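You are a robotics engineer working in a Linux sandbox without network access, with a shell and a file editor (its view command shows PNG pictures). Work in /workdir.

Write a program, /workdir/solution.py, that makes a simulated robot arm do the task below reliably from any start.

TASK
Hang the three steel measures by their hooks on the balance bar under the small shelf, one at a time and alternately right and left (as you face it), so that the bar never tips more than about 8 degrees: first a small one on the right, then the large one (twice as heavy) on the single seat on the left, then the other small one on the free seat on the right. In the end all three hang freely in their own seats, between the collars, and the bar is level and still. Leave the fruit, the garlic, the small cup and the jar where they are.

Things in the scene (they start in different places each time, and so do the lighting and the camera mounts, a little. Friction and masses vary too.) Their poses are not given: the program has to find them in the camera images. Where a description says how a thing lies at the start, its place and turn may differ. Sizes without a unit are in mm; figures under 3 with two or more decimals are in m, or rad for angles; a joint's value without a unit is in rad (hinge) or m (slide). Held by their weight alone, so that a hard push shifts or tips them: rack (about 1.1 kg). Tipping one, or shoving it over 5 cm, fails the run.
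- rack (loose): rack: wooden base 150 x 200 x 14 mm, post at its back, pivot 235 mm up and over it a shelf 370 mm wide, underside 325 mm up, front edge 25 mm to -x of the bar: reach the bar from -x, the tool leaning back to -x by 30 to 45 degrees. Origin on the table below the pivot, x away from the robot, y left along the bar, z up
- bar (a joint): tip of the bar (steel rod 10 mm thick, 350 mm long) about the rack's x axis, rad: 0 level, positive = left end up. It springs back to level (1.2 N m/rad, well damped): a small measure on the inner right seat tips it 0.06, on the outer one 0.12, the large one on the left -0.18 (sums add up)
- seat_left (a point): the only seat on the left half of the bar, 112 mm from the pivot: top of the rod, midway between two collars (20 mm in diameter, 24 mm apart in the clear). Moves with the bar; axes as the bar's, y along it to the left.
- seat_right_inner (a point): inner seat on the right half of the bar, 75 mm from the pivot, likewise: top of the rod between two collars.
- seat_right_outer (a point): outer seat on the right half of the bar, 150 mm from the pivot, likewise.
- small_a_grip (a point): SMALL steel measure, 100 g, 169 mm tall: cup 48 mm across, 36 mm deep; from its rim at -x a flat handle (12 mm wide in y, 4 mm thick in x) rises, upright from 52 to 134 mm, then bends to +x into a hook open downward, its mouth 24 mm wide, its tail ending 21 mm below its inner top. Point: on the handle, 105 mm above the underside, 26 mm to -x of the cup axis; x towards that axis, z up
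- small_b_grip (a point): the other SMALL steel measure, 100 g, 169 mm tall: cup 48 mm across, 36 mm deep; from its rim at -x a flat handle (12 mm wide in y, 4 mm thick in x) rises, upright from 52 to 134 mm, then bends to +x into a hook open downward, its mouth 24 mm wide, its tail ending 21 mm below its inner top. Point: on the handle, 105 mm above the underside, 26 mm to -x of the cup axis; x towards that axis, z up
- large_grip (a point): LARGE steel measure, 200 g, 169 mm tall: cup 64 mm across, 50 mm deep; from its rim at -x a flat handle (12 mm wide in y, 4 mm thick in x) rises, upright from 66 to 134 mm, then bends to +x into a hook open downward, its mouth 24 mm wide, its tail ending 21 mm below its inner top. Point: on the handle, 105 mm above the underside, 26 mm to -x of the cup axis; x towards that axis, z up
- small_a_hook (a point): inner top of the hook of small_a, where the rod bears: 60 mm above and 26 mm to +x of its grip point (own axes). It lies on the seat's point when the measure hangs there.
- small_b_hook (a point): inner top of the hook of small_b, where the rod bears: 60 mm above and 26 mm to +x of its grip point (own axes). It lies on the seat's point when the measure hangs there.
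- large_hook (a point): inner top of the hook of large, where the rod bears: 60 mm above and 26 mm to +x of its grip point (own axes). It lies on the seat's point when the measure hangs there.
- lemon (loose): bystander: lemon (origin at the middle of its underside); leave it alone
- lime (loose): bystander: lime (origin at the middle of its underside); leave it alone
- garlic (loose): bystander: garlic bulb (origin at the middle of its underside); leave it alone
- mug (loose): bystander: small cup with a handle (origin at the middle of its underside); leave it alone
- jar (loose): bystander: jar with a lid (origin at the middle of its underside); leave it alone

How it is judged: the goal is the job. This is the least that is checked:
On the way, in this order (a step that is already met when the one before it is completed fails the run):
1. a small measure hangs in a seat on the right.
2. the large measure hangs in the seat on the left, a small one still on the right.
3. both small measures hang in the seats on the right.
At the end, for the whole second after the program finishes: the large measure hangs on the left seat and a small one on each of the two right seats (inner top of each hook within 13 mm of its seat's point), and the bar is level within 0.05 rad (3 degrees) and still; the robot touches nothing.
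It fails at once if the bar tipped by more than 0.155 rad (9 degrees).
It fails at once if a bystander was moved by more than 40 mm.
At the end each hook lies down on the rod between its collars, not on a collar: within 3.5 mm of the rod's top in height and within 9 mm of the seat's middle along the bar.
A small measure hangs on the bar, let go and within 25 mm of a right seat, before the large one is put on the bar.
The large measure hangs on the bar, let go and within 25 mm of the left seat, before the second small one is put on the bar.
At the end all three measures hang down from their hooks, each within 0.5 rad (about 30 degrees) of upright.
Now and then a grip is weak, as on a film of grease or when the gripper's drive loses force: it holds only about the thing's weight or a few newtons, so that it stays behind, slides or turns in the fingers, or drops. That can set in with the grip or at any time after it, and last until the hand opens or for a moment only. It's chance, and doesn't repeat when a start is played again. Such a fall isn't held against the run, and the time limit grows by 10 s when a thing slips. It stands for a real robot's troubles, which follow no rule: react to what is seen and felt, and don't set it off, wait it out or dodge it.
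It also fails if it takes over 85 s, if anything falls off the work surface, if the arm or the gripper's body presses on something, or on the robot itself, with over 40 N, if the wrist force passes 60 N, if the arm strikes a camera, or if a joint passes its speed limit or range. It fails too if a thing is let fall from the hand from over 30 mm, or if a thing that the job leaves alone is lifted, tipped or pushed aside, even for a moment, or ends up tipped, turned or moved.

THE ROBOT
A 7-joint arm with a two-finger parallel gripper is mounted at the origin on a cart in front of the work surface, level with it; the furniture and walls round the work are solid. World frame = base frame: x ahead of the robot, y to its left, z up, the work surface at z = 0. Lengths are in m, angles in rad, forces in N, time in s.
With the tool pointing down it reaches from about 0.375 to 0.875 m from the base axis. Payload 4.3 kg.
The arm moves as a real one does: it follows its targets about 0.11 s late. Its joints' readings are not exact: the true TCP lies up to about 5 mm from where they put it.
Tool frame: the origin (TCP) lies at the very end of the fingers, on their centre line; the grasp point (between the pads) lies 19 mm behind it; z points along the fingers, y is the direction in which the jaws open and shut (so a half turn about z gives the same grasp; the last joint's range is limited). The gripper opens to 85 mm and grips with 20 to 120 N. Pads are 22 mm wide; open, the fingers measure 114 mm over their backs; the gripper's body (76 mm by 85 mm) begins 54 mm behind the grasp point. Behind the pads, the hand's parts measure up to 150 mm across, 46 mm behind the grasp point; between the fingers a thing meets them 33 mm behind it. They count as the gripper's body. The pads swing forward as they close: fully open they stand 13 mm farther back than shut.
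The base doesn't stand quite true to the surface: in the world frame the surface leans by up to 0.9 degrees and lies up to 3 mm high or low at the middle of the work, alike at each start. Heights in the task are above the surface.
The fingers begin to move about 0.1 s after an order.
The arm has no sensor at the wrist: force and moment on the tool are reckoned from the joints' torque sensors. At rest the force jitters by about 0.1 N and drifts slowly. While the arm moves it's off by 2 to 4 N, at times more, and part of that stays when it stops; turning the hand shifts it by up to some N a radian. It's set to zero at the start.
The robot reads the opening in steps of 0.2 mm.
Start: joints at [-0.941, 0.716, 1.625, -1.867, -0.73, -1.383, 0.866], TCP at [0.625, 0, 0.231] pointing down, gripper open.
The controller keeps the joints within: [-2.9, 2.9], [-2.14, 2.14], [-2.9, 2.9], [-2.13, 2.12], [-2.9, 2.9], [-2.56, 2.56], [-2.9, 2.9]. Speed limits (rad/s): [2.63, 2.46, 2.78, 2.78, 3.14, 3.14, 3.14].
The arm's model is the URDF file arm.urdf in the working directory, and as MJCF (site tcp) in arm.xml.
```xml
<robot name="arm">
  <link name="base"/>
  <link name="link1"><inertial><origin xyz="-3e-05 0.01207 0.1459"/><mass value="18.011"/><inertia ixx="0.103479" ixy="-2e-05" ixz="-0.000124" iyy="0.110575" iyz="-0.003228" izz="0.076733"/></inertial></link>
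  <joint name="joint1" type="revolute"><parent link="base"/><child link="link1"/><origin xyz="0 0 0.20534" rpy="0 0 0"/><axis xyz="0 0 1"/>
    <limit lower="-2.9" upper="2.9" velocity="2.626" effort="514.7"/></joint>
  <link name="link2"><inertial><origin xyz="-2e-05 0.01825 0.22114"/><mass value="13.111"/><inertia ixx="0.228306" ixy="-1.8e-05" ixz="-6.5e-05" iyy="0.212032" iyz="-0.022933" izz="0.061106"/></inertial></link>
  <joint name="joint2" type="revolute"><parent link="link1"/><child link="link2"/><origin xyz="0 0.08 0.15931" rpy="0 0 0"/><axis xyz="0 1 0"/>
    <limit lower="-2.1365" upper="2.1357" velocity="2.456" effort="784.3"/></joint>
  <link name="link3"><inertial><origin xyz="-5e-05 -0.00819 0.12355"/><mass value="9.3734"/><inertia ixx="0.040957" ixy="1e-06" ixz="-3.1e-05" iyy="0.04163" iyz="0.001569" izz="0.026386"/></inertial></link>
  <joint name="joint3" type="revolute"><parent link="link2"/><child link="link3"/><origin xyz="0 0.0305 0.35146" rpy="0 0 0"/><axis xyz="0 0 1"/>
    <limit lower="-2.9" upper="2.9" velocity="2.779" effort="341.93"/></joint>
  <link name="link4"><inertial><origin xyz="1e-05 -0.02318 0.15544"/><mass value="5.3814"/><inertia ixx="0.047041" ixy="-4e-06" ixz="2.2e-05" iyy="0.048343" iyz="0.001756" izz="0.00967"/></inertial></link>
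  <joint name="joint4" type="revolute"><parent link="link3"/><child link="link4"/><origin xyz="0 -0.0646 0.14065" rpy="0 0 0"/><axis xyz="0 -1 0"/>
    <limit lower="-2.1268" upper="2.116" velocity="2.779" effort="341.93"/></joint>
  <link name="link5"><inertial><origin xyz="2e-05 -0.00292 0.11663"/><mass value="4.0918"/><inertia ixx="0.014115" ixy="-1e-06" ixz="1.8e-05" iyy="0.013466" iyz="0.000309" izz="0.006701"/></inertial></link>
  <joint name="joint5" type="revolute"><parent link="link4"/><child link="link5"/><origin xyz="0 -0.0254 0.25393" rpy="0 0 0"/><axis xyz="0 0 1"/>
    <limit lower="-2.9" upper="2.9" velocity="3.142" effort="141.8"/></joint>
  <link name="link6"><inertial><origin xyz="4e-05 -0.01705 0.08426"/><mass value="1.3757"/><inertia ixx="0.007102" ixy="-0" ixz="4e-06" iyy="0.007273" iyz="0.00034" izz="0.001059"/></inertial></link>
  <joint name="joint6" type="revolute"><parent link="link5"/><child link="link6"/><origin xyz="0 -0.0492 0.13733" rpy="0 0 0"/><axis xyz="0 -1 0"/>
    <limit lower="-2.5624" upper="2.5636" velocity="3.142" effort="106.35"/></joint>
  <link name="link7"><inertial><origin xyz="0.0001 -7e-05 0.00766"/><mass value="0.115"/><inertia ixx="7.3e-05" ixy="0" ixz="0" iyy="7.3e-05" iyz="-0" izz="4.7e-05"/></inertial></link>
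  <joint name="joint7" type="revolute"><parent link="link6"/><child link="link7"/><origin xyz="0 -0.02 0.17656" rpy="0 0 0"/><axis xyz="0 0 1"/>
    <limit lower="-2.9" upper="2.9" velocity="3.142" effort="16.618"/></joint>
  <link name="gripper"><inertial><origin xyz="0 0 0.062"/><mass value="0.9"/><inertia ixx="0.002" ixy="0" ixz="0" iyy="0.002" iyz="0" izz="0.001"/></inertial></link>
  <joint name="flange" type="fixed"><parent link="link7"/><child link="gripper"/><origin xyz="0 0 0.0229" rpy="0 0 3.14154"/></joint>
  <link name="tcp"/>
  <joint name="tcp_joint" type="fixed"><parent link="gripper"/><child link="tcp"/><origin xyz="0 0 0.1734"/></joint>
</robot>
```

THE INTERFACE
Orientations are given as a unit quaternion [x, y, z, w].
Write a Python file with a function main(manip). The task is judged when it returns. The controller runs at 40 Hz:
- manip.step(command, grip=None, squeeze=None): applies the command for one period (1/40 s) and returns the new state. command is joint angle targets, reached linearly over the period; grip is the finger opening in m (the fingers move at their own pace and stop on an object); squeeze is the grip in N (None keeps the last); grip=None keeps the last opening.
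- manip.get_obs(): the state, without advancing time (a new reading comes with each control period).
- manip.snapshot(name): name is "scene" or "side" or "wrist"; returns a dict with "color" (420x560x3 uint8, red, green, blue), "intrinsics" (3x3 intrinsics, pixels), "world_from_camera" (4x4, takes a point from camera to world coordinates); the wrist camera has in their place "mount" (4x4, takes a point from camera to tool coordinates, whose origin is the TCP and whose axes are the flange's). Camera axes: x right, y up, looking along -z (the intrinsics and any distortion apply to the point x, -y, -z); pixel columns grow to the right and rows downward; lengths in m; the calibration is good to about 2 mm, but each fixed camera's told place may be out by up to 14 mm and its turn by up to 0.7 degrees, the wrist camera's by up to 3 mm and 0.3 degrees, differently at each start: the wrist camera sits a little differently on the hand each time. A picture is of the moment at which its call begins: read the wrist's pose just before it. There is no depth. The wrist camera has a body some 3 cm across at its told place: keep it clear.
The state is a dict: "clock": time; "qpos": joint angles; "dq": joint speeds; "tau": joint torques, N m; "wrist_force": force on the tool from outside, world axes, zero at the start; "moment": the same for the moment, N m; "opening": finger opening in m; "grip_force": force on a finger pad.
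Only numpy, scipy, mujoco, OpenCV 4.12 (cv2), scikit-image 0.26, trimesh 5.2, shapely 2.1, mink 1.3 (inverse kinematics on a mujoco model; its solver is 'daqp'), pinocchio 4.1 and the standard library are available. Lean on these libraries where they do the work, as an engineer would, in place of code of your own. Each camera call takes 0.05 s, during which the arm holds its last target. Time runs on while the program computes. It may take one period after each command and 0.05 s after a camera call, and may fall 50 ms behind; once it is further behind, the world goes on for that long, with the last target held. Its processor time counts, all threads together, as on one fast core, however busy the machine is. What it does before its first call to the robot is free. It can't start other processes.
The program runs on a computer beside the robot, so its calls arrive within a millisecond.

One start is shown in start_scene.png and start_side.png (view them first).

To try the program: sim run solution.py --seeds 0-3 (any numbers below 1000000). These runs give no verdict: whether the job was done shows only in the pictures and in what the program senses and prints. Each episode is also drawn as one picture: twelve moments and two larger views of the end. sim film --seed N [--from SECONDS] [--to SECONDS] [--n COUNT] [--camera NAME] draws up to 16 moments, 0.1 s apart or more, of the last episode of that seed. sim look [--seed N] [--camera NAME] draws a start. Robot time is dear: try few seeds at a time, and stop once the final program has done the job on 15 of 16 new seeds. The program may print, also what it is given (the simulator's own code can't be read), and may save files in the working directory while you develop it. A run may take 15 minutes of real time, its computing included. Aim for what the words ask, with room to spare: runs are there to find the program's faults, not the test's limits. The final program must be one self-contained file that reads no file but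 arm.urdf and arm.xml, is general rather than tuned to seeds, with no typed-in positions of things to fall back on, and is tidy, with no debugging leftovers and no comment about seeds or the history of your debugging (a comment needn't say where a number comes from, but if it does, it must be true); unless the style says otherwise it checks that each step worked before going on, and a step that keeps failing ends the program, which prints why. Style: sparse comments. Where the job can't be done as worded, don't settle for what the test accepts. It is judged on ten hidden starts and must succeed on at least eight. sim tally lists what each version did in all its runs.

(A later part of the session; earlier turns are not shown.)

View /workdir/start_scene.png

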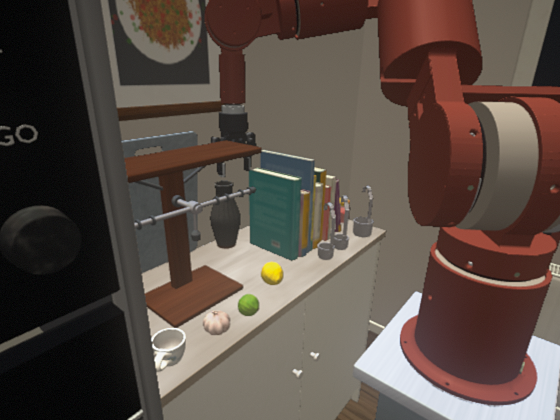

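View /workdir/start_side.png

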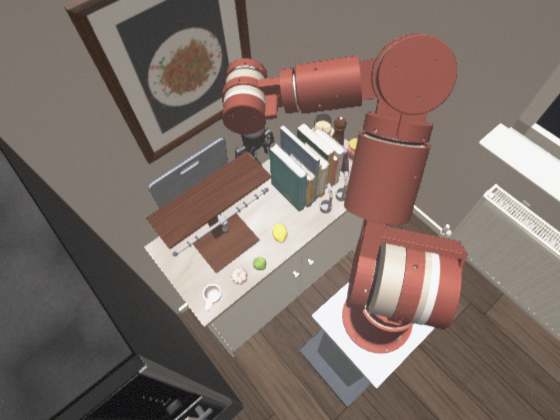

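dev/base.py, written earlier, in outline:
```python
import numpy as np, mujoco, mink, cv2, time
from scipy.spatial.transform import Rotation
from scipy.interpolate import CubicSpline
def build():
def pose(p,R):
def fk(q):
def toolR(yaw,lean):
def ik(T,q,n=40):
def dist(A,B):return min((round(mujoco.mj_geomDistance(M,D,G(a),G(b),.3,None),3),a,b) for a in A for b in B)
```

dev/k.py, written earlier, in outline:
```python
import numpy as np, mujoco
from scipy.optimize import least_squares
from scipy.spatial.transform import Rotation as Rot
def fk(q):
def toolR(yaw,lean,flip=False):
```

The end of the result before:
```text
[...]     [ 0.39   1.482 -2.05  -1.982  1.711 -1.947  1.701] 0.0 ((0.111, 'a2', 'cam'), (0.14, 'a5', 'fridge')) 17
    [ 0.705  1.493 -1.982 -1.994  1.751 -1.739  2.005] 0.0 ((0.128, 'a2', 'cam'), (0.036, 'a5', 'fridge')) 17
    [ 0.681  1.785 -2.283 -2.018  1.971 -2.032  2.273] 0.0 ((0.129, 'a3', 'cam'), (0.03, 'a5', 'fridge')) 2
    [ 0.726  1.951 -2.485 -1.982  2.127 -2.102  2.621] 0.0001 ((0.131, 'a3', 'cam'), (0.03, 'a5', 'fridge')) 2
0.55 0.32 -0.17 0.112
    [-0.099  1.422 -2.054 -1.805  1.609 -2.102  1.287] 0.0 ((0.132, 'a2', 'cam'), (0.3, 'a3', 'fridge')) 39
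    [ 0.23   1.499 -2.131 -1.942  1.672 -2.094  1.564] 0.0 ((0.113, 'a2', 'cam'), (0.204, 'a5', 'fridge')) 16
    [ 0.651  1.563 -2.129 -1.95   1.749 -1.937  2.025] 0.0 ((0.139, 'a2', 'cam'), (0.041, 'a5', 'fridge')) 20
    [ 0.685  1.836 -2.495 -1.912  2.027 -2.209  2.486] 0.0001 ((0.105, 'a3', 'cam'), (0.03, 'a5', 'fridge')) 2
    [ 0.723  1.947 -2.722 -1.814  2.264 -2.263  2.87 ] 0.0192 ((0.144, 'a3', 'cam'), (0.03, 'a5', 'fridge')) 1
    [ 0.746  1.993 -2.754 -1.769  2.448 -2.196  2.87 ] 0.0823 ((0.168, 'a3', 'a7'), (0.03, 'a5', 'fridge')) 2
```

```bash
cd /workdir; cat > dev/t4.py <<'E'
from base import *
import matplotlib
E
python -c "import matplotlib" ; cat > dev/t4.py <<'E'
from base import *
import k
rng=np.random.default_rng(0)
for name,g,yaw,lean in [('carry',(.39,-.2,.32),0,15),('carry',(.39,.05,.32),0,15),('ro',(.46,.07,.235),-.17,31),('ri',(.49,.24,.235),-.17,31),('left',(.49,.32,.235),-.17,32),('left',(.49,.43,.235),-.17,32),('left',(.5,.43,.235),.17,32)]:
    R=toolR(yaw,np.radians(lean));p=np.array(g)+R[:,2]*.019
    S=[q for q in (k.ik(p,R,rng.uniform(k.lo,k.hi)) for _ in range(1500)) if q is not None and q[3]<0 and abs(q[1])<1.2 and -.3<q[4] and q[6]>-.5]
    S.sort(key=lambda q:q[0]);seen=[];print(name,g,yaw)
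    for q in S:
        if all(np.abs(q-y).max()>.45 for y in seen):seen.append(q);print('  ',q,selfd(q)[0][0],selfd(q)[1][:2])
E
python dev/t4.py 2>/dev/null
```

```text
carry (0.39, -0.2, 0.32) 0
   [-0.698 -0.021  0.246 -2.087  0.159 -0.845  2.599] 0.121 (0.3, 'a3')
   [-0.199  0.101 -0.272 -1.967  0.191 -0.851  2.566] 0.139 (0.3, 'a3')
   [ 0.141  1.168 -1.755 -1.731  1.404 -1.692  1.521] 0.139 (0.275, 'a5')
   [ 0.176  0.267 -0.73  -1.86   0.398 -0.885  2.402] 0.154 (0.285, 'a5')
   [ 0.317  0.76  -1.362 -1.739  1.035 -1.224  1.842] 0.159 (0.217, 'a5')
   [ 1.702 -0.695 -1.442 -1.735  2.363  1.28   0.35 ] 0.161 (0.3, 'a3')
   [ 1.809 -1.102 -1.021 -1.724  2.008  1.761  0.604] 0.142 (0.3, 'a3')
   [ 1.848 -0.36  -1.92  -1.811  2.772  0.962  0.038] 0.162 (0.3, 'a3')
carry (0.39, 0.05, 0.32) 0
   [ 0.91   1.197 -1.839 -1.86   1.356 -1.567  2.126] 0.09 (0.02, 'a5')
   [ 1.185  0.777 -1.476 -1.868  0.961 -1.072  2.552] 0.113 (0.066, 'a5')
   [ 2.31  -0.582 -1.383 -1.844  2.333  1.317  1.089] 0.124 (0.3, 'a3')
   [ 2.448 -0.239 -1.838 -1.905  2.692  0.991  0.792] 0.124 (0.3, 'a3')
   [ 2.451 -0.984 -1.025 -1.837  2.044  1.798  1.356] 0.102 (0.3, 'a3')
ro (0.46, 0.07, 0.235) -0.17
   [ 1.134  1.197 -1.568 -2.023  1.63  -1.011  2.306] 0.124 (-0.029, 'a5')
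   [ 1.218  0.837 -1.247 -2.031  1.3   -0.548  2.548] 0.125 (0.051, 'a5')
   [ 2.642 -0.867 -1.326 -2.014  1.769  1.558  1.765] 0.122 (0.3, 'a3')
   [ 2.803 -0.46  -1.792 -2.043  1.997  1.065  1.746] 0.128 (0.3, 'a3')
ri (0.49, 0.24, 0.235) -0.17
   [-2.857 -0.524 -2.111 -1.817  2.058  1.214  1.91 ] 0.161 (0.187, 'a8')
   [-2.522 -0.368 -2.567 -1.912  2.234  0.99   1.871] 0.147 (0.192, 'a8')
   [ 0.16   0.24   0.496 -2.087  2.237  0.639  1.483] 0.121 (0.213, 'a8')
   [ 0.528  0.298  0.018 -2.006  2.402  0.533  1.304] 0.134 (0.216, 'a8')
   [ 0.868  0.399 -0.435 -1.959  2.731  0.414  1.013] 0.14 (0.203, 'a5')
left (0.49, 0.32, 0.235) -0.17
   [-2.834 -0.763 -1.838 -1.643  1.861  1.541  1.975] 0.188 (0.097, 'a8')
   [-2.522 -0.514 -2.388 -1.734  2.141  1.192  1.949] 0.173 (0.101, 'a8')
   [-2.177 -0.399 -2.858 -1.846  2.317  0.983  1.892] 0.156 (0.108, 'a8')
   [-1.746 -0.346  2.86  -1.985  2.487  0.78   1.771] 0.137 (0.124, 'a8')
   [-1.433 -0.381  2.401 -2.085  2.669  0.609  1.572] 0.122 (0.132, 'a8')
   [-0.323  0.856  1.842 -2.069  1.804  1.658  1.978] 0.124 (0.097, 'a8')
   [-0.08   0.383  1.121 -2.037  2.049  1.001  1.807] 0.129 (0.119, 'a8')
   [ 0.306  0.337  0.542 -1.957  2.184  0.792  1.631] 0.141 (0.131, 'a8')
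   [ 0.643  0.378  0.081 -1.88   2.354  0.664  1.464] 0.152 (0.133, 'a8')
   [ 0.973  0.475 -0.382 -1.826  2.671  0.53   1.201] 0.159 (0.137, 'a8')
left (0.49, 0.43, 0.235) -0.17
   [-2.708 -1.076 -1.521 -1.388  1.523  1.923  1.906] 0.228 (-0.004, 'a8')
   [-2.566 -0.806 -2.003 -1.424  1.886  1.573  1.958] 0.222 (-0.011, 'a8')
   [-2.258 -0.599 -2.581 -1.534  2.211  1.242  1.923] 0.205 (-0.006, 'a8')
   [-1.695 -0.497  2.86  -1.751  2.589  0.873  1.727] 0.171 (0.02, 'a8')
   [-0.062  1.119  1.905 -1.836  1.57   1.976  1.913] 0.158 (-0.005, 'a8')
   [-0.004  0.737  1.464 -1.823  1.839  1.487  1.925] 0.16 (-0.006, 'a8')
   [ 0.232  0.531  0.957 -1.778  2.036  1.145  1.807] 0.167 (0.009, 'a8')
   [ 0.518  0.488  0.502 -1.711  2.201  0.956  1.667] 0.177 (0.021, 'a8')
   [ 0.826  0.522  0.041 -1.639  2.429  0.805  1.489] 0.188 (0.022, 'a8')
   [ 1.135  0.632 -0.452 -1.595  2.823  0.661  1.198] 0.195 (0.028, 'a8')
left (0.5, 0.43, 0.235) 0.17
   [-2.856 -1.087 -1.437 -1.512  1.487  1.761  1.599] 0.208 (0.062, 'a8')
   [-2.708 -0.762 -1.946 -1.543  1.847  1.355  1.67 ] 0.204 (0.053, 'a8')
   [-2.46  -0.575 -2.399 -1.621  2.09   1.079  1.66 ] 0.191 (0.054, 'a8')
   [-2.148 -0.465 -2.857 -1.728  2.291  0.861  1.604] 0.174 (0.061, 'a8')
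   [-1.741 -0.419  2.86  -1.874  2.53   0.631  1.448] 0.152 (0.082, 'a8')
   [-1.45  -0.465  2.409 -1.996  2.849  0.443  1.145] 0.135 (0.086, 'a8')
   [-0.215  0.959  1.845 -1.959  1.677  1.606  1.65 ] 0.14 (0.055, 'a8')
   [-0.004  0.484  1.149 -1.925  1.983  0.947  1.55 ] 0.145 (0.068, 'a8')
   [ 0.279  0.413  0.687 -1.868  2.143  0.739  1.397] 0.153 (0.085, 'a8')
   [ 0.587  0.427  0.236 -1.801  2.354  0.589  1.205] 0.163 (0.086, 'a8')
   [ 0.91   0.503 -0.237 -1.754  2.735  0.447  0.887] 0.17 (0.091, 'a8')
Traceback (most recent call last):
  File "<string>", line 1, in <module>
    import matplotlib
ModuleNotFoundError: No module named 'matplotlib'
```

```bash
cd /workdir; cat > dev/t5.py <<'E'
from base import *
lim=[mink.ConfigurationLimit(M,gain=1,min_distance_from_limits=.025)]
ft=mink.FrameTask('tcp','site',1.0,0.3,lm_damping=0.02)
pt=mink.PostureTask(M,np.array([1,1,.5,.5,.5,.3,.3])*0.003)
def ik(T,q,n=30):
    ft.set_target(mink.SE3.from_matrix(T));C.update(q);pt.set_target(q)
    for i in range(n):
        v=mink.solve_ik(C,[ft,pt],1.0,'daqp',damping=1e-5,limits=lim)
        C.integrate_inplace(v,min(1,.4/(np.abs(v).max()+1e-9)))
        if np.abs(v).max()<2e-3:break
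    e=ft.compute_error(C)
    return C.q.copy(),np.linalg.norm(e[:3])+.3*np.linalg.norm(e[3:])
S=dict(B=[2.6,-1.05,-1.3,-2.0,1.7,1.6,1.6],b=[2.8,-.4,-1.8,-2.0,2.1,1.0,1.6],E=[.6,.4,.1,-1.9,2.35,.65,1.4],e=[1.1,.45,-.7,-2,2.75,.4,1.0])
if __name__=='__main__':
 for rx in(.495,.52,.55):
  for yaw in(-.19,0,.19):
    row=[]
    for y in np.arange(.04,.46,.03):
        Rz=Rotation.from_euler('z',yaw);res=''
        s=-.15 if y<.15 else -.075 if y<.27 else .112
        seat=np.array([rx-s*np.sin(yaw),y,.235])
        for n,q in S.items():
            q=np.array(q);ok=True
            for dx,dz,l in((0,-.045,31),(0,0,31),(-.018,0,29),(-.036,0,26)):
                R=toolR(yaw,np.radians(l));q,e=ik(pose(seat+Rz.apply([-.033+dx,0,dz])+R[:,2]*.019,R),q)
                ok&=e<4e-4 and selfd(q)[1][0]>.015
            res+=n if ok else '.'
        row.append(res)
    print(rx,f'{yaw:5.2f}',' '.join(row))
E
python dev/t5.py
```

```text
0.495 -0.19 .... .... Bb.. .... .... .... ..Ee ..Ee ..Ee ..Ee ..Ee ..Ee ..Ee ...e ....
0.495  0.00 B... BbEe BbEe Bb.. .... .... .... ..Ee ..Ee ..Ee ..Ee ..Ee ..Ee ..Ee ..Ee
0.495  0.19 BbEe BbEe BbEe BbEe BbEe Bb.. .... .... .... .... ..Ee ..Ee ..Ee ..Ee ..Ee
0.52 -0.19 Bb.. Bb.. Bb.. .... .... ..Ee ..Ee ..Ee ..Ee ..Ee ..Ee ..Ee ..Ee ...e ....
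0.52  0.00 BbEe BbEe Bb.. Bb.. Bb.. .... .... ..Ee ..Ee ..Ee ..Ee ..Ee ..Ee ..Ee ..Ee
0.52  0.19 BbEe BbEe BbEe Bb.. Bb.. Bb.. .... .... .... ..Ee ..Ee ..Ee ..Ee ..Ee ..Ee
0.55 -0.19 Bb.. Bb.. Bb.. .... ..Ee ..Ee ..Ee ..Ee ..Ee ..Ee ..Ee ..Ee ..Ee ...e ....
0.55  0.00 BbEe Bb.. Bb.. Bb.. Bb.. .... ..Ee ..Ee ..Ee ..Ee ..Ee ..Ee ..Ee ..Ee ..Ee
0.55  0.19 BbEe BbEe Bb.. Bb.. Bb.. Bb.. .... .... .... ..Ee ..Ee ..Ee ..Ee ..Ee ..Ee
```

```bash
cd /workdir; sed -i 's/^S=dict(/S=dict(A=[1.1,.85,-1.28,-2.05,1.6,-.6,2.1],a=[1.25,.6,-.95,-2.0,1.9,-.2,1.8],c=[1.55,1.0,-1.3,-2.0,1.7,-.5,2.4],P=[-2.85,-.6,-2,-1.8,2,1.3,1.9],/; s/(.495,.52,.55)/(.495,.51,.55)/' dev/t5.py; sed -i "s/^lim=\[/lim=[mink.CollisionAvoidanceLimit(M,[(['a3','a4','a5','a6','a7','a8','a9'],['fridge'])],gain=1,minimum_distance_from_collisions=.03,collision_detection_distance=.3),/" dev/t5.py; python dev/t5.py
```

```text
0.495 -0.19 ........ ........ Aac.Bb.. Aac..... A.cP.... ..cP.... AacP..Ee .a.P..Ee .a.P..Ee .a.P..Ee .a.P..Ee .a.P..Ee .a....Ee ........ ........
0.495  0.00 A.c.B... Aac.BbEe .ac.BbEe Aa..Bb.. Aac..... AacP.... A.cP.... AacP..Ee AacP..Ee AacP..Ee .a.P..Ee .a.P..Ee .a.P..Ee .a.P..Ee ...P....
0.495  0.19 Aac.BbEe Aac.BbEe Aac.BbEe Aac.BbEe Aa..BbEe AacPBb.. Aa.P.... AacP.... AacP.... A.cP.... AacP..Ee AacP..Ee AacP..Ee .a.P..Ee .a.P..Ee
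0.51 -0.19 ....B... ..c.Bb.. Aac.Bb.. Aa...... A.cP.... AacP..Ee .a.P..Ee .a.P..Ee .a.P..Ee .a.P..Ee .a.P..Ee .a.P..Ee .a....Ee ........ ........
0.51  0.00 Aac.BbEe Aac.BbEe Aac.BbEe Aac.Bb.. .acPB... Aa.P.... AacP.... AacP..Ee AacP..Ee AacP..Ee .a.P..Ee .a.P..Ee .a.P..Ee .a.P..Ee ........
0.51  0.19 Aac.BbEe Aac.BbEe Aac.BbEe Aac.BbEe Aa..Bb.. .acPBb.. AacP.... AacP.... AacP.... AacP..Ee AacP..Ee AacP..Ee AacP..Ee .a.P..Ee .a.P..Ee
0.55 -0.19 Aac.Bb.. Aac.Bb.. Aa.PBb.. A.cP.... .acP..Ee .a.P..Ee .a.P..Ee .a.P..Ee .a.P..Ee .a.P..Ee .a.P..Ee .a.P..Ee .a.P..Ee ........ ........
0.55  0.00 Aac.BbEe Aac.Bb.. .ac.Bb.. A.cPBb.. AacPBb.. A.cP.... AacP..Ee Aa.P..Ee AacP..Ee AacP..Ee .a.P..Ee .a.P..Ee .a.P..Ee .a.P..Ee .a.P...e
0.55  0.19 Aac.BbEe Aac.BbEe Aac.Bb.. AacPBb.. AacPBb.. AacPBb.. .acP.... ..cP.... AacP.... AacP..Ee AacP..Ee AacP..Ee AacP..Ee .a.P..Ee .a.P..Ee
```

```bash
cd /workdir; cat > dev/motion.py <<'E'
"""Hang three steel measures on the balance bar: small right, large left, small right."""
import cv2
import mink
import mujoco
import numpy as np
from scipy.interpolate import CubicSpline
from scipy.ndimage import gaussian_filter1d, map_coordinates
from scipy.optimize import least_squares
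from scipy.spatial.transform import Rotation, Slerp

cv2.setNumThreads(1)

DT = 0.025
PAD = 0.019
SPEED_LIMITS = np.array([2.63, 2.46, 2.78, 2.78, 3.14, 3.14, 3.14])


class Failure(Exception):
    pass


def pose(position=(0, 0, 0), yaw=0.0, pitch=0.0, roll=0.0):
    T = np.eye(4)
    T[:3, :3] = Rotation.from_euler("ZYX", [yaw, pitch, roll]).as_matrix()
    T[:3, 3] = position
    return T


def apply(T, points):
    return np.asarray(points) @ T[:3, :3].T + T[:3, 3]


def hand_pose(grasp_point, yaw, lean):
    """TCP pose leaning back by `lean`, turned so that the camera is on the underside."""
    return pose(grasp_point, yaw, np.pi - lean) @ pose((0, 0, PAD))


def shifted(T, offset):
    return pose(offset) @ T


# ---------------------------------------------------------------- kinematics and clearance

ARM_CYLINDERS = {
    "pedestal": ("world", (0, 0, 0, 0, 0, 0.26), 0.095),
    "shoulder": ("link2", (0, -0.198, 0, 0, 0.04, 0), 0.103),
    "yoke": ("link2", (0, -0.2, 0.105, 0, 0.04, 0.105), 0.045),
    "upper_arm": ("link2", (0, 0.0305, 0.1, 0, 0.0305, 0.41), 0.085),
    "elbow": ("link3", (0, -0.095, 0.1407, 0, 0.095, 0.1407), 0.08),
    "forearm": ("link4", (0, -0.0254, 0.05, 0, -0.0254, 0.31), 0.058),
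    "wrist": ("link5", (0, -0.072, 0.137, 0, 0.072, 0.137), 0.057),
    "tube": ("link6", (0, -0.02, 0.04, 0, -0.02, 0.2), 0.033),
    "palm": ("gripper", (0, 0, 0, 0, 0, 0.09), 0.039),
}
FURNITURE = {
    "counter": ((0.34, -0.47, -0.9), (0.73, 0.47, 0.0)),
    "wall": ((0.73, -1.5, -0.9), (0.9, 1.5, 2.0)),
    "fridge": ((0.09, 0.54, -0.9), (0.73, 1.15, 0.9)),
    "books": ((0.465, -0.32, 0.0), (0.66, -0.075, 0.245)),
    "tall_books": ((0.465, -0.25, 0.0), (0.66, -0.12, 0.285)),
}
ARM = ["upper_arm", "elbow", "forearm", "wrist", "tube"]
HAND = ["palm", "knuckles", "links", "fingers", "camera"]


def add_box(body, name, low, high):
    low, high = np.array(low), np.array(high)
    body.add_geom(name=name, type=mujoco.mjtGeom.mjGEOM_BOX, pos=(low + high) / 2, size=(high - low) / 2)


def add_cylinder(body, name, ends, radius):
    body.add_geom(name=name, type=mujoco.mjtGeom.mjGEOM_CYLINDER, fromto=ends, size=(radius, 0, 0))


class Planner:
    def __init__(self):
        spec = mujoco.MjSpec.from_file("arm.xml")
        for name, (body, ends, radius) in ARM_CYLINDERS.items():
            add_cylinder(spec.body(body), name, ends, radius)
        hand = spec.body("gripper")
        add_box(hand, "knuckles", (-0.02, -0.068, 0.06), (0.02, 0.068, 0.1))
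        add_box(hand, "links", (-0.02, -0.055, 0.1), (0.02, 0.055, 0.135))
        add_box(hand, "fingers", (-0.012, -0.032, 0.135), (0.012, 0.032, 0.173))
        hand.add_geom(name="camera", pos=(0.0695, 0.0115, 0.03), size=(0.022, 0, 0))
        for name, corners in FURNITURE.items():
            add_box(spec.worldbody, name, *corners)
        self.model = spec.compile()
        self.config = mink.Configuration(self.model)
        self.data = self.config.data
        self.tool = mink.FrameTask("tcp", "site", 1.0, 0.3, lm_damping=0.02)
        self.posture = mink.PostureTask(self.model, 0.003)
        self.limits = [
            mink.ConfigurationLimit(self.model, gain=1.0, min_distance_from_limits=0.025),
            mink.CollisionAvoidanceLimit(self.model, [(ARM, ["fridge"])], gain=1.0,
                                         minimum_distance_from_collisions=0.03, collision_detection_distance=0.25),
        ]

    def fk(self, q):
        self.data.qpos[:] = q
        mujoco.mj_kinematics(self.model, self.data)
        T = np.eye(4)
        T[:3, :3], T[:3, 3] = self.data.site_xmat[0].reshape(3, 3), self.data.site_xpos[0]
        return T

    def descend(self, T, start, rest, turn_cost, rest_cost, steps):
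        self.tool.set_target(mink.SE3.from_matrix(T))
        self.tool.set_orientation_cost(turn_cost)
        self.posture.set_target(rest)
        self.posture.set_cost(rest_cost)
        self.config.update(start)
        for _ in range(steps):
            dq = mink.solve_ik(self.config, [self.tool, self.posture], 1.0, "daqp", damping=1e-5, limits=self.limits)
            size = np.abs(dq).max()
            self.config.integrate_inplace(dq, min(1.0, 0.4 / (size + 1e-9)))
            if size < 2e-3:
                break
        return self.config.q

    def ik(self, T, near):
        q = self.descend(T, near, near, 0.3, 0.003, 25)
        error = self.tool.compute_error(self.config)
        return q if np.linalg.norm(error[:3]) < 4e-4 and np.linalg.norm(error[3:]) < 3e-3 else None

    def sweep(self, q0, q1, via=(), turn_cost=0.1, n=24):
        """Joint path from q0 to q1 whose TCP passes near the via points."""
        T0, T1 = self.fk(q0), self.fk(q1)
        points = np.array([T0[:3, 3], *via, T1[:3, 3]])
        run = np.r_[0, np.cumsum(np.linalg.norm(np.diff(points, axis=0), axis=1) + 1e-6)]
        s = np.linspace(0, 1, n + 1)
        track = np.column_stack([np.interp(s * run[-1], run, c) for c in points.T])
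        turns = Slerp([0, 1], Rotation.from_matrix([T0[:3, :3], T1[:3, :3]]))(s).as_matrix()
        path, T = [q0], np.eye(4)
        for i in range(1, n):
            T[:3, :3], T[:3, 3] = turns[i], track[i]
            path.append(self.descend(T, path[-1] + (q1 - q0) / n, q0 + s[i] * (q1 - q0), turn_cost, 0.04, 3))
        return smoothed(np.array(path + [q1]))


def smoothed(path, sigma=0.8):
    padded = np.pad(path, ((4, 4), (0, 0)), mode="reflect", reflect_type="odd")
    return gaussian_filter1d(padded, sigma, axis=0)[4:-4]


# ---------------------------------------------------------------- robot

class Robot:
    def __init__(self, manip, planner):
        self.manip, self.planner = manip, planner
        self.state = manip.get_obs()
        self.q = np.array(self.state["qpos"])

    def step(self, **gripper):
        self.state = self.manip.step(self.q, **gripper)

    def wait(self, seconds, **gripper):
        for _ in range(round(seconds / DT)):
            self.step(**gripper)

    def tcp(self):
        return self.planner.fk(self.state["qpos"])

    def follow(self, path, speed=0.4, guard=None):
        """Run through a joint path from rest to rest; stop early and return False if the guard trips."""
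        path = np.array(path)
        tips = np.array([self.planner.fk(q)[:3, 3] for q in path])
        legs = np.maximum(np.max(np.abs(np.diff(path, axis=0)) / (0.55 * SPEED_LIMITS), axis=1),
                          np.linalg.norm(np.diff(tips, axis=0), axis=1) / speed) + 1e-4
        knots = np.r_[0, np.cumsum(legs)]
        ramp = min(0.45, max(knots[-1], 0.2))
        t = np.arange(DT / 2, max(knots[-1], ramp) + ramp, DT)
        rate = np.sin(np.pi / 2 * np.clip(np.minimum(t, t[-1] + DT / 2 - t) / ramp, 0, 1)) ** 2
        for q in CubicSpline(knots, path, bc_type="natural")(np.cumsum(rate) / rate.sum() * knots[-1]):
            self.q = q
            self.step()
            if guard and guard():
                return False
        return True

    def settle(self):
        self.wait(0.2)
        for _ in range(20):
            if np.abs(self.state["dq"]).max() < 0.015:
                break
            self.step()
E
cat > dev/s1.py <<'E'
import pickle
np.set_printoptions(precision=3,suppress=True,linewidth=170)
def plan(P,q):
    T=P.fk(q);up=[q]
    for o in((0,-.012,.004),(0,-.025,.02),(0,-.028,.07),(-.005,-.028,.13),(-.02,-.028,.19)):up.append(P.ik(shifted(T,o),up[-1]))
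    paths=[np.array(up)];q=up[-1]
    A=np.array([.1,.7,-1.2,-1.85,1.2,-1.1,1.7]);a=np.array([1.25,.6,-.95,-2.0,1.9,-.2,1.8])
    for i,(g,yaw,lean,seed) in enumerate([((.36,-.33,.33),0,.17,A),((.36,-.18,.33),0,.17,A),((.37,-.02,.33),0,.17,A+[.7,0,0,0,0,0,.3]),((.37,.24,.38),0,.55,a),((.39,.24,.30),0,.5,a)]):
        q1=P.ik(hand_pose(g,yaw,lean),seed);print(q1)
        paths.append(P.sweep(q,q1,via=[(.40,-.25,.42)] if i==0 else (),turn_cost=0 if i==0 else .1));q=q1
    return paths
def main(manip):
    P=Planner();paths=plan(P,np.array([-0.941, 0.716, 1.625, -1.867, -0.73, -1.383, 0.866]))
    R=Robot(manip,P);R.wait(.3,grip=.03);out=[]
    for i,p in enumerate(paths):
        R.follow(p,.25 if i==0 else .5);R.settle()
        print(R.state['clock'],R.state['qpos']-R.q,R.state['wrist_force'])
        if i:
            st=manip.get_obs();out.append(dict(q=st['qpos'],T=P.fk(st['qpos']),wrist=manip.snapshot('wrist'),scene=manip.snapshot('scene'),side=manip.snapshot('side')))
    import os
    pickle.dump(out,open('dev/sv_%d.pkl'%len([f for f in os.listdir('dev') if f.startswith('sv_')]),'wb'))
if __name__=='__main__':
    P=Planner()
    for p in plan(P,np.array([-0.941, 0.716, 1.625, -1.867, -0.73, -1.383, 0.866])):
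        for q in p[::3]:
            T=P.fk(q);M=P.model
            print(q,T[:3,3],T[:3,2],min((round(mujoco.mj_geomDistance(M,P.data,M.geom(a).id,M.geom(b).id,.3,None),3),a,b) for a in ARM[1:]+HAND for b in list(FURNITURE)+['shoulder','yoke']))
        print()
E
cat dev/motion.py dev/s1.py > dev/run1.py; python dev/run1.py
```

```text
[-0.083  0.784 -1.224 -1.531  0.919 -1.328  1.728]
[ 0.384  0.797 -1.437 -1.739  0.977 -1.302  1.887]
[ 0.913  0.839 -1.543 -1.821  0.989 -1.271  2.282]
[ 1.418  0.048 -0.722 -1.922  2.697  0.798  0.954]
[ 1.098  0.151 -0.55  -2.051  2.792  0.561  0.829]
[-0.941  0.716  1.625 -1.867 -0.73  -1.383  0.866] [0.625 0.001 0.231] [ 0.     0.001 -1.   ] (0.013, 'camera', 'wall')
[-1.02   0.646  1.7   -1.762 -0.642 -1.494  0.768] [ 0.625 -0.027  0.301] [ 0.     0.001 -1.   ] (0.013, 'camera', 'wall')

[-1.102  0.512  1.821 -1.583 -0.498 -1.681  0.693] [ 0.605 -0.027  0.421] [ 0.     0.001 -1.   ] (0.033, 'camera', 'wall')
[-1.004  0.398  1.462 -1.497 -0.329 -1.706  0.822] [ 0.568 -0.068  0.419] [-0.127  0.014 -0.992] (0.062, 'camera', 'wall')
[-0.887  0.325  1.06  -1.443 -0.163 -1.693  0.952] [ 0.53  -0.109  0.419] [-0.172  0.092 -0.981] (0.0, 'fingers', 'books')
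[-0.769  0.29   0.647 -1.409  0.009 -1.661  1.081] [ 0.493 -0.149  0.419] [-0.134  0.199 -0.971] (0.111, 'wrist', 'wall')
[-0.647  0.285  0.232 -1.392  0.184 -1.621  1.211] [ 0.455 -0.19   0.418] [-0.032  0.284 -0.958] (0.0, 'fingers', 'wall')
[-0.518  0.308 -0.181 -1.388  0.361 -1.577  1.34 ] [ 0.418 -0.23   0.418] [ 0.101  0.309 -0.946] (0.13, 'fingers', 'tall_books')
[-0.372  0.402 -0.573 -1.409  0.544 -1.512  1.469] [ 0.393 -0.266  0.395] [ 0.197  0.275 -0.941] (0.124, 'fingers', 'tall_books')
[-0.214  0.57  -0.928 -1.459  0.73  -1.422  1.599] [ 0.378 -0.298  0.352] [ 0.215  0.17  -0.962] (0.112, 'fingers', 'tall_books')
[-0.083  0.784 -1.224 -1.531  0.919 -1.328  1.728] [ 0.363 -0.33   0.311] [ 0.169 -0.    -0.986] (0.106, 'fingers', 'tall_books')

[-0.083  0.784 -1.224 -1.531  0.919 -1.328  1.728] [ 0.363 -0.33   0.311] [ 0.169 -0.    -0.986] (0.106, 'fingers', 'tall_books')
[-0.027  0.782 -1.252 -1.561  0.925 -1.323  1.742] [ 0.363 -0.311  0.311] [ 0.168 -0.    -0.986] (0.099, 'fingers', 'tall_books')
[ 0.029  0.781 -1.279 -1.59   0.931 -1.319  1.758] [ 0.363 -0.292  0.311] [ 0.167 -0.    -0.986] (0.095, 'fingers', 'tall_books')
[ 0.086  0.781 -1.306 -1.618  0.938 -1.315  1.776] [ 0.363 -0.274  0.311] [ 0.166 -0.    -0.986] (0.094, 'fingers', 'tall_books')
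[ 0.144  0.782 -1.333 -1.644  0.945 -1.311  1.795] [ 0.363 -0.255  0.311] [ 0.166 -0.    -0.986] (0.094, 'fingers', 'tall_books')
[ 0.203  0.785 -1.36  -1.67   0.952 -1.308  1.816] [ 0.363 -0.236  0.311] [ 0.166 -0.    -0.986] (0.094, 'fingers', 'tall_books')
[ 0.263  0.788 -1.386 -1.694  0.96  -1.305  1.838] [ 0.363 -0.217  0.311] [ 0.167 -0.    -0.986] (0.094, 'fingers', 'tall_books')
[ 0.324  0.792 -1.412 -1.717  0.968 -1.304  1.862] [ 0.363 -0.199  0.311] [ 0.168 -0.    -0.986] (0.094, 'fingers', 'tall_books')
[ 0.384  0.797 -1.437 -1.739  0.977 -1.302  1.887] [ 0.363 -0.18   0.311] [ 0.169  0.    -0.986] (0.094, 'fingers', 'tall_books')

[ 0.384  0.797 -1.437 -1.739  0.977 -1.302  1.887] [ 0.363 -0.18   0.311] [ 0.169  0.    -0.986] (0.094, 'fingers', 'tall_books')
[ 0.452  0.799 -1.454 -1.756  0.976 -1.297  1.932] [ 0.365 -0.16   0.311] [ 0.168  0.001 -0.986] (0.093, 'fingers', 'tall_books')
[ 0.519  0.801 -1.47  -1.771  0.977 -1.292  1.977] [ 0.366 -0.14   0.311] [ 0.166  0.001 -0.986] (0.092, 'fingers', 'tall_books')
[ 0.587  0.805 -1.485 -1.784  0.977 -1.287  2.025] [ 0.367 -0.12   0.311] [ 0.165  0.001 -0.986] (0.0, 'forearm', 'shoulder')
[ 0.654  0.81  -1.499 -1.796  0.979 -1.283  2.074] [ 0.368 -0.1    0.311] [ 0.165  0.001 -0.986] (0.09, 'fingers', 'tall_books')
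[ 0.721  0.816 -1.512 -1.805  0.981 -1.28   2.125] [ 0.37  -0.08   0.311] [ 0.165  0.001 -0.986] (0.089, 'fingers', 'tall_books')
[ 0.786  0.823 -1.524 -1.813  0.983 -1.276  2.176] [ 0.371 -0.06   0.311] [ 0.166  0.001 -0.986] (0.089, 'elbow', 'fridge')
[ 0.85   0.831 -1.534 -1.818  0.986 -1.273  2.229] [ 0.372 -0.04   0.311] [ 0.167  0.    -0.986] (0.076, 'elbow', 'fridge')
[ 0.913  0.839 -1.543 -1.821  0.989 -1.271  2.282] [ 0.373 -0.02   0.311] [ 0.169  0.    -0.986] (0.064, 'elbow', 'fridge')

[ 0.913  0.839 -1.543 -1.821  0.989 -1.271  2.282] [ 0.373 -0.02   0.311] [ 0.169  0.    -0.986] (0.064, 'elbow', 'fridge')
[ 1.036  0.807 -1.582 -1.877  1.048 -1.218  2.284] [0.375 0.011 0.316] [ 0.253  0.039 -0.967] (0.057, 'elbow', 'fridge')
[ 1.163  0.775 -1.617 -1.935  1.114 -1.154  2.277] [0.377 0.043 0.321] [ 0.335  0.088 -0.938] (0.065, 'elbow', 'fridge')
[ 1.298  0.737 -1.645 -1.999  1.195 -1.068  2.257] [0.379 0.074 0.325] [ 0.419  0.147 -0.896] (0.088, 'camera', 'yoke')
[ 1.448  0.682 -1.661 -2.077  1.304 -0.944  2.208] [0.382 0.106 0.329] [ 0.508  0.218 -0.833] (0.095, 'camera', 'yoke')
[ 1.556  0.629 -1.642 -2.102  1.358 -0.854  2.194] [0.387 0.139 0.334] [ 0.541  0.282 -0.792] (0.096, 'tube', 'yoke')
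[ 1.635  0.575 -1.604 -2.102  1.387 -0.776  2.191] [0.392 0.173 0.34 ] [ 0.553  0.342 -0.76 ] (0.098, 'tube', 'yoke')
[ 1.72   0.484 -1.533 -2.102  1.422 -0.633  2.166] [0.403 0.21  0.349] [ 0.575  0.404 -0.712] (0.0, 'knuckles', 'fridge')
[ 1.418  0.048 -0.722 -1.922  2.697  0.798  0.954] [0.38  0.24  0.364] [ 0.523 -0.    -0.852] (0.0, 'links', 'fridge')

[ 1.418  0.048 -0.722 -1.922  2.697  0.798  0.954] [0.38  0.24  0.364] [ 0.523 -0.    -0.852] (0.0, 'links', 'fridge')
[ 1.377  0.061 -0.702 -1.94   2.71   0.767  0.938] [0.382 0.24  0.354] [ 0.518 -0.001 -0.855] (0.194, 'camera', 'shoulder')
[ 1.335  0.073 -0.682 -1.957  2.722  0.737  0.923] [0.385 0.24  0.344] [ 0.513 -0.001 -0.858] (0.196, 'camera', 'shoulder')
[ 1.295  0.086 -0.661 -1.973  2.735  0.707  0.907] [0.387 0.24  0.334] [ 0.508 -0.002 -0.862] (0.2, 'camera', 'shoulder')
[ 1.254  0.099 -0.639 -1.99   2.747  0.677  0.891] [0.389 0.24  0.324] [ 0.502 -0.002 -0.865] (0.0, 'fingers', 'fridge')
[ 1.215  0.111 -0.618 -2.006  2.758  0.647  0.876] [0.392 0.24  0.313] [ 0.497 -0.002 -0.868] (0.0, 'knuckles', 'fridge')
[ 1.175  0.125 -0.595 -2.021  2.77   0.618  0.86 ] [0.394 0.24  0.303] [ 0.491 -0.001 -0.871] (0.206, 'forearm', 'yoke')
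[ 1.136  0.138 -0.573 -2.036  2.781  0.589  0.845] [0.397 0.24  0.293] [ 0.486 -0.001 -0.874] (0.204, 'forearm', 'yoke')
[ 1.098  0.151 -0.55  -2.051  2.792  0.561  0.829] [0.399 0.24  0.283] [ 0.48  -0.    -0.877] (0.203, 'forearm', 'yoke')
```

```bash
cd /workdir; python - <<'E'
s=open('dev/motion.py').read()
a=s.index('ARM_CYLINDERS = {');b=s.index('FURNITURE = {')
s=s[:a]+'''ARM_CAPSULES = {
    "pedestal": ("world", (0, 0, 0, 0, 0, 0.26), 0.095),
    "shoulder": ("link2", (0, -0.15, 0, 0, -0.01, 0), 0.12),
    "upper_arm": ("link2", (0, 0.0305, 0.12, 0, 0.0305, 0.41), 0.085),
    "elbow": ("link3", (0, -0.05, 0.1407, 0, 0.05, 0.1407), 0.092),
    "forearm": ("link4", (0, -0.0254, 0.05, 0, -0.0254, 0.31), 0.058),
    "wrist": ("link5", (0, -0.04, 0.137, 0, 0.04, 0.137), 0.066),
    "tube": ("link6", (0, -0.02, 0.04, 0, -0.02, 0.2), 0.033),
    "palm": ("gripper", (0, 0, 0.01, 0, 0, 0.075), 0.039),
}
'''+s[b:]
s=s.replace('ARM_CYLINDERS','ARM_CAPSULES').replace('add_cylinder','add_capsule').replace('mjGEOM_CYLINDER','mjGEOM_CAPSULE').replace('collisions=0.03','collisions=0.02')
open('dev/motion.py','w').write(s)
s=open('dev/s1.py').read()
s=s.replace("((.37,.24,.38),0,.55,a),((.39,.24,.30),0,.5,a)]","((.37,.16,.38),.2,.5,np.array([1.3,.7,-1.5,-2,1.3,-.9,2.1])),((.39,.3,.29),0,.5,np.array([.9,.3,-.3,-2,2.6,.55,1.1]))]").replace("turn_cost=0 if i==0 else .1","turn_cost=0 if i in(0,4) else .1").replace(",'yoke'","").replace("(0.73, 1.15","(0.75, 1.15")
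open('dev/s1.py','w').write(s)
E
cat dev/motion.py dev/s1.py > dev/run1.py; python dev/run1.py | tail -21
```

```text

[ 0.913  0.839 -1.543 -1.821  0.989 -1.271  2.282] [ 0.373 -0.02   0.311] [ 0.169  0.    -0.986] (0.063, 'elbow', 'fridge')
[ 1.     0.84  -1.581 -1.84   1.017 -1.259  2.299] [0.374 0.003 0.318] [ 0.208  0.008 -0.978] (0.052, 'elbow', 'fridge')
[ 1.086  0.845 -1.618 -1.857  1.045 -1.246  2.318] [0.375 0.025 0.324] [ 0.246  0.017 -0.969] (0.043, 'elbow', 'fridge')
[ 1.172  0.853 -1.653 -1.872  1.074 -1.232  2.338] [0.376 0.048 0.331] [ 0.284  0.028 -0.958] (0.039, 'elbow', 'fridge')
[ 1.256  0.864 -1.686 -1.886  1.103 -1.216  2.359] [0.376 0.071 0.337] [ 0.322  0.039 -0.946] (0.045, 'elbow', 'fridge')
[ 1.337  0.878 -1.717 -1.897  1.132 -1.198  2.38 ] [0.377 0.094 0.344] [ 0.36   0.052 -0.932] (0.059, 'elbow', 'fridge')
[ 1.415  0.895 -1.744 -1.907  1.16  -1.178  2.402] [0.378 0.116 0.35 ] [ 0.397  0.065 -0.915] (0.078, 'elbow', 'fridge')
[ 1.489  0.914 -1.768 -1.914  1.189 -1.155  2.424] [0.378 0.139 0.357] [ 0.434  0.08  -0.897] (0.101, 'elbow', 'fridge')
[ 1.559  0.934 -1.788 -1.92   1.217 -1.131  2.446] [0.379 0.162 0.363] [ 0.47   0.095 -0.878] (0.108, 'camera', 'shoulder')

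[ 1.559  0.934 -1.788 -1.92   1.217 -1.131  2.446] [0.379 0.162 0.363] [ 0.47   0.095 -0.878] (0.108, 'camera', 'shoulder')
[ 1.56   0.754 -1.698 -2.011  1.338 -1.024  2.271] [0.383 0.179 0.351] [ 0.492  0.287 -0.822] (0.097, 'camera', 'shoulder')
[ 1.52   0.559 -1.563 -2.095  1.457 -0.904  2.096] [0.386 0.197 0.339] [ 0.508  0.434 -0.744] (0.094, 'camera', 'shoulder')
[ 1.446  0.426 -1.396 -2.102  1.442 -0.807  1.921] [0.39  0.215 0.328] [ 0.482  0.495 -0.723] (0.104, 'camera', 'shoulder')
[ 1.383  0.35  -1.244 -2.102  1.411 -0.712  1.747] [0.394 0.233 0.317] [ 0.466  0.514 -0.72 ] (0.113, 'tube', 'shoulder')
[ 1.336  0.315 -1.116 -2.102  1.39  -0.624  1.573] [0.399 0.252 0.306] [ 0.46   0.513 -0.725] (0.0, 'fingers', 'counter')
[ 1.304  0.308 -1.013 -2.102  1.392 -0.548  1.4  ] [0.403 0.271 0.294] [ 0.462  0.503 -0.731] (0.0, 'fingers', 'fridge')
[ 1.299  0.325 -0.939 -2.102  1.443 -0.466  1.23 ] [0.41  0.291 0.283] [ 0.483  0.484 -0.73 ] (0.0, 'links', 'fridge')
[ 0.944  0.181 -0.253 -2.005  2.667  0.624  1.045] [0.399 0.3   0.273] [ 0.479 -0.    -0.878] (0.172, 'knuckles', 'fridge')
```

```bash
cd /workdir; python - <<'E'
s=open('dev/motion.py').read()
s=s.replace("path.append(self.descend(T, path[-1] + (q1 - q0) / n, q0 + s[i] * (q1 - q0), turn_cost, 0.04, 3))","rest = q0 + s[i] * (q1 - q0)\n            path.append(self.descend(T, rest, rest, turn_cost, stiffness, 3))").replace("turn_cost=0.1, n=24","turn_cost=0.1, stiffness=0.06, n=24")
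open('dev/motion.py','w').write(s)
E
cat > dev/t6.py <<'E'
from motion import *
np.set_printoptions(precision=3,suppress=True,linewidth=170)
P=Planner()
B=np.array([2.2,-1.1,-1.3,-2.0,1.7,1.6,1.2]);E=np.array([.7,.4,0,-1.9,2.35,.65,1.4]);A=np.array([.5,1,-1.25,-2,1.6,-1,1.6])
def show(p):
    for q in p[::3]:T=P.fk(q);print(q,T[:3,3],T[:3,2],T[:3,1],P.data.body('link4').xpos)
    print(np.abs(np.diff(p,axis=0)).max())
for g0,y0 in(((.385,-.1,.31),-.5),((.385,-.4,.31),0)):
  for g1,y1 in(((.39,.31,.29),-.1),((.41,.42,.29),.15)):
    q0=P.ik(hand_pose(g0,y0,.3),B);q1=P.ik(hand_pose(g1,y1,.5),E)
    show(P.sweep(q0,q1,[(.38,0,.36),(.38,g1[1]-.05,.36)]))
q0=P.ik(hand_pose((.37,-.1,.33),0,.2),A);q1=P.ik(hand_pose((.37,-.1,.33),0,.2),B)
show(np.linspace(q0,q1,25))
E
python dev/t6.py
```

```text
[ 2.07  -0.908 -1.099 -1.866  2.046  1.716  1.48 ] [ 0.39  -0.103  0.292] [ 0.259 -0.142 -0.955] [0.479 0.878 0.   ] [ 0.132 -0.411  0.622]
[ 2.02  -0.79  -1.05  -1.895  2.127  1.579  1.463] [ 0.384 -0.054  0.327] [ 0.341 -0.087 -0.936] [0.412 0.909 0.066] [ 0.098 -0.384  0.671]
[ 1.935 -0.645 -1.    -1.926  2.207  1.412  1.432] [ 0.377 -0.004  0.359] [ 0.426 -0.046 -0.903] [0.345 0.932 0.115] [ 0.05  -0.344  0.725]
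[ 1.765 -0.416 -0.944 -2.001  2.299  1.135  1.404] [0.37  0.054 0.369] [ 0.521 -0.038 -0.853] [0.285 0.95  0.131] [-0.024 -0.256  0.794]
[ 1.353 -0.114 -0.669 -2.014  2.447  0.952  1.334] [0.371 0.117 0.367] [ 0.548 -0.151 -0.823] [0.306 0.952 0.029] [-0.079 -0.081  0.849]
[ 1.151 -0.026 -0.437 -1.975  2.516  0.945  1.302] [0.376 0.179 0.362] [ 0.531 -0.156 -0.833] [ 0.276  0.961 -0.005] [-0.064 -0.015  0.856]
[ 1.024  0.013 -0.253 -1.945  2.554  0.933  1.288] [0.378 0.24  0.36 ] [ 0.527 -0.113 -0.842] [0.216 0.976 0.005] [-0.046  0.017  0.857]
[ 0.884  0.077 -0.098 -1.965  2.561  0.85   1.282] [0.387 0.28  0.325] [ 0.51  -0.081 -0.856] [0.159 0.987 0.001] [-0.016  0.054  0.856]
[ 0.742  0.162  0.041 -1.999  2.549  0.738  1.277] [0.399 0.309 0.273] [ 0.477 -0.048 -0.878] [ 0.1    0.995 -0.   ] [0.029 0.089 0.85 ]
0.1521163020243006
[ 2.07  -0.908 -1.099 -1.866  2.046  1.716  1.48 ] [ 0.39  -0.103  0.292] [ 0.259 -0.142 -0.955] [0.479 0.878 0.   ] [ 0.132 -0.411  0.622]
[ 2.026 -0.777 -1.037 -1.889  2.142  1.573  1.444] [ 0.383 -0.042  0.335] [ 0.348 -0.073 -0.935] [0.382 0.922 0.071] [ 0.099 -0.38   0.676]
[ 1.958 -0.619 -0.995 -1.929  2.227  1.372  1.405] [0.376 0.023 0.363] [ 0.439 -0.011 -0.898] [0.278 0.953 0.124] [ 0.055 -0.334  0.734]
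[ 1.704 -0.303 -0.893 -2.01   2.353  1.033  1.348] [0.368 0.097 0.375] [ 0.551 -0.028 -0.834] [0.208 0.972 0.105] [-0.044 -0.203  0.819]
[ 1.285 -0.033 -0.551 -1.974  2.503  0.935  1.258] [0.373 0.176 0.366] [ 0.546 -0.134 -0.827] [ 0.211  0.977 -0.02 ] [-0.067 -0.032  0.855]
[ 1.124  0.039 -0.33  -1.917  2.559  0.932  1.215] [0.377 0.252 0.362] [ 0.535 -0.101 -0.839] [ 0.133  0.99  -0.034] [-0.045  0.02   0.857]
[ 1.003  0.085 -0.138 -1.867  2.589  0.912  1.182] [0.379 0.327 0.36 ] [ 0.53  -0.033 -0.847] [ 0.035  0.999 -0.017] [-0.021  0.053  0.856]
[ 0.867  0.155  0.03  -1.851  2.59   0.837  1.147] [0.392 0.385 0.333] [ 0.513  0.026 -0.858] [-0.06   0.998 -0.006] [0.015 0.089 0.851]
[ 0.711  0.265  0.172 -1.863  2.561  0.711  1.106] [0.419 0.421 0.273] [ 0.474  0.072 -0.878] [-0.149  0.989 -0.   ] [0.075 0.127 0.837]
0.1781343990055304
[ 1.596 -1.231 -1.064 -1.438  1.867  1.793  0.06 ] [ 0.391 -0.4    0.292] [ 0.296 -0.    -0.955] [ 0.  1. -0.] [-0.067 -0.485  0.475]
[ 1.588 -1.142 -1.053 -1.618  1.989  1.68   0.263] [ 0.388 -0.307  0.31 ] [ 0.338  0.012 -0.941] [-0.011  1.     0.009] [-0.071 -0.472  0.518]
[ 1.587 -1.01  -1.039 -1.777  2.1    1.525  0.456] [ 0.385 -0.213  0.328] [ 0.386  0.021 -0.922] [-0.018  1.     0.015] [-0.071 -0.448  0.579]
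[ 1.573 -0.82  -1.013 -1.913  2.206  1.322  0.635] [ 0.379 -0.119  0.347] [ 0.447  0.02  -0.894] [-0.018  1.     0.014] [-0.075 -0.397  0.66 ]
[ 1.374 -0.458 -0.892 -2.034  2.364  1.022  0.765] [ 0.37  -0.024  0.371] [ 0.524 -0.068 -0.849] [ 0.039  0.998 -0.056] [-0.12  -0.244  0.784]
[ 1.026 -0.167 -0.546 -2.045  2.529  0.915  0.852] [0.375 0.074 0.367] [ 0.503 -0.169 -0.848] [ 0.116  0.985 -0.127] [-0.107 -0.07   0.844]
[ 0.919 -0.076 -0.299 -2.008  2.583  0.915  0.989] [0.379 0.17  0.362] [ 0.502 -0.134 -0.855] [ 0.114  0.99  -0.088] [-0.073 -0.015  0.854]
[ 0.848  0.005 -0.1   -1.972  2.596  0.882  1.132] [0.383 0.259 0.349] [ 0.509 -0.075 -0.857] [ 0.099  0.995 -0.028] [-0.037  0.028  0.857]
[ 0.742  0.162  0.041 -1.999  2.549  0.738  1.277] [0.399 0.309 0.273] [ 0.477 -0.048 -0.878] [ 0.1    0.995 -0.   ] [0.029 0.089 0.85 ]
0.1491117941215152
[ 1.596 -1.231 -1.064 -1.438  1.867  1.793  0.06 ] [ 0.391 -0.4    0.292] [ 0.296 -0.    -0.955] [ 0.  1. -0.] [-0.067 -0.485  0.475]
[ 1.596 -1.137 -1.047 -1.629  2.008  1.678  0.253] [ 0.388 -0.293  0.313] [ 0.337  0.029 -0.941] [-0.047  0.999  0.013] [-0.066 -0.472  0.521]
[ 1.607 -0.993 -1.028 -1.794  2.135  1.507  0.436] [ 0.384 -0.185  0.333] [ 0.386  0.051 -0.921] [-0.089  0.996  0.018] [-0.061 -0.445  0.587]
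[ 1.593 -0.765 -0.994 -1.933  2.258  1.27   0.599] [ 0.377 -0.077  0.356] [ 0.454  0.054 -0.889] [-0.114  0.993  0.002] [-0.067 -0.382  0.682]
[ 1.27  -0.312 -0.775 -2.039  2.466  0.95   0.684] [0.369 0.035 0.377] [ 0.525 -0.085 -0.847] [-0.045  0.991 -0.127] [-0.119 -0.166  0.819]
[ 0.989 -0.096 -0.415 -2.006  2.6    0.913  0.766] [0.377 0.147 0.366] [ 0.493 -0.127 -0.861] [-0.029  0.986 -0.162] [-0.083 -0.033  0.852]
[ 0.906 -0.004 -0.173 -1.943  2.636  0.903  0.889] [0.38  0.258 0.362] [ 0.499 -0.062 -0.864] [-0.07   0.991 -0.112] [-0.045  0.019  0.857]
[ 0.834  0.089  0.032 -1.874  2.632  0.863  1.006] [0.384 0.363 0.353] [ 0.506  0.026 -0.862] [-0.121  0.992 -0.041] [-0.003  0.065  0.855]
[ 0.711  0.265  0.172 -1.863  2.561  0.711  1.106] [0.419 0.421 0.273] [ 0.474  0.072 -0.878] [-0.149  0.989 -0.   ] [0.075 0.127 0.837]
0.16411840276848155
[ 0.581  0.95  -1.63  -1.803  1.143 -1.415  1.905] [ 0.374 -0.1    0.311] [ 0.199  0.    -0.98 ] [-0.  1.  0.] [0.241 0.295 0.703]
[ 0.762  0.7   -1.548 -1.802  1.261 -1.01   1.782] [ 0.496 -0.11   0.387] [ 0.582 -0.053 -0.812] [-0.151  0.973 -0.173] [0.118 0.264 0.783]
[ 0.942  0.45  -1.466 -1.801  1.379 -0.604  1.66 ] [ 0.578 -0.106  0.494] [ 0.839 -0.06  -0.54 ] [-0.108  0.956 -0.274] [0.008 0.187 0.836]
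[ 1.123  0.199 -1.384 -1.8    1.498 -0.198  1.537] [ 0.611 -0.117  0.585] [ 0.947 -0.104 -0.305] [ 0.03   0.971 -0.239] [-0.073  0.074  0.86 ]
[ 1.303 -0.051 -1.302 -1.798  1.616  0.207  1.414] [ 0.611 -0.145  0.617] [ 0.955 -0.193 -0.227] [ 0.173  0.979 -0.105] [-0.113 -0.059  0.853]
[ 1.484 -0.301 -1.22  -1.797  1.734  0.613  1.291] [ 0.592 -0.167  0.575] [ 0.906 -0.252 -0.341] [0.278 0.96  0.027] [-0.106 -0.195  0.817]
[ 1.664 -0.551 -1.138 -1.796  1.853  1.018  1.169] [ 0.552 -0.157  0.483] [ 0.783 -0.214 -0.584] [0.317 0.945 0.078] [-0.054 -0.314  0.753]
[ 1.845 -0.801 -1.055 -1.795  1.971  1.424  1.046] [ 0.477 -0.123  0.383] [ 0.545 -0.095 -0.833] [0.239 0.97  0.046] [ 0.03  -0.399  0.667]
[ 2.025 -1.051 -0.973 -1.793  2.089  1.83   0.923] [ 0.374 -0.1    0.311] [ 0.199 -0.    -0.98 ] [ 0.  1. -0.] [ 0.133 -0.44   0.563]
0.13519744567936653
```

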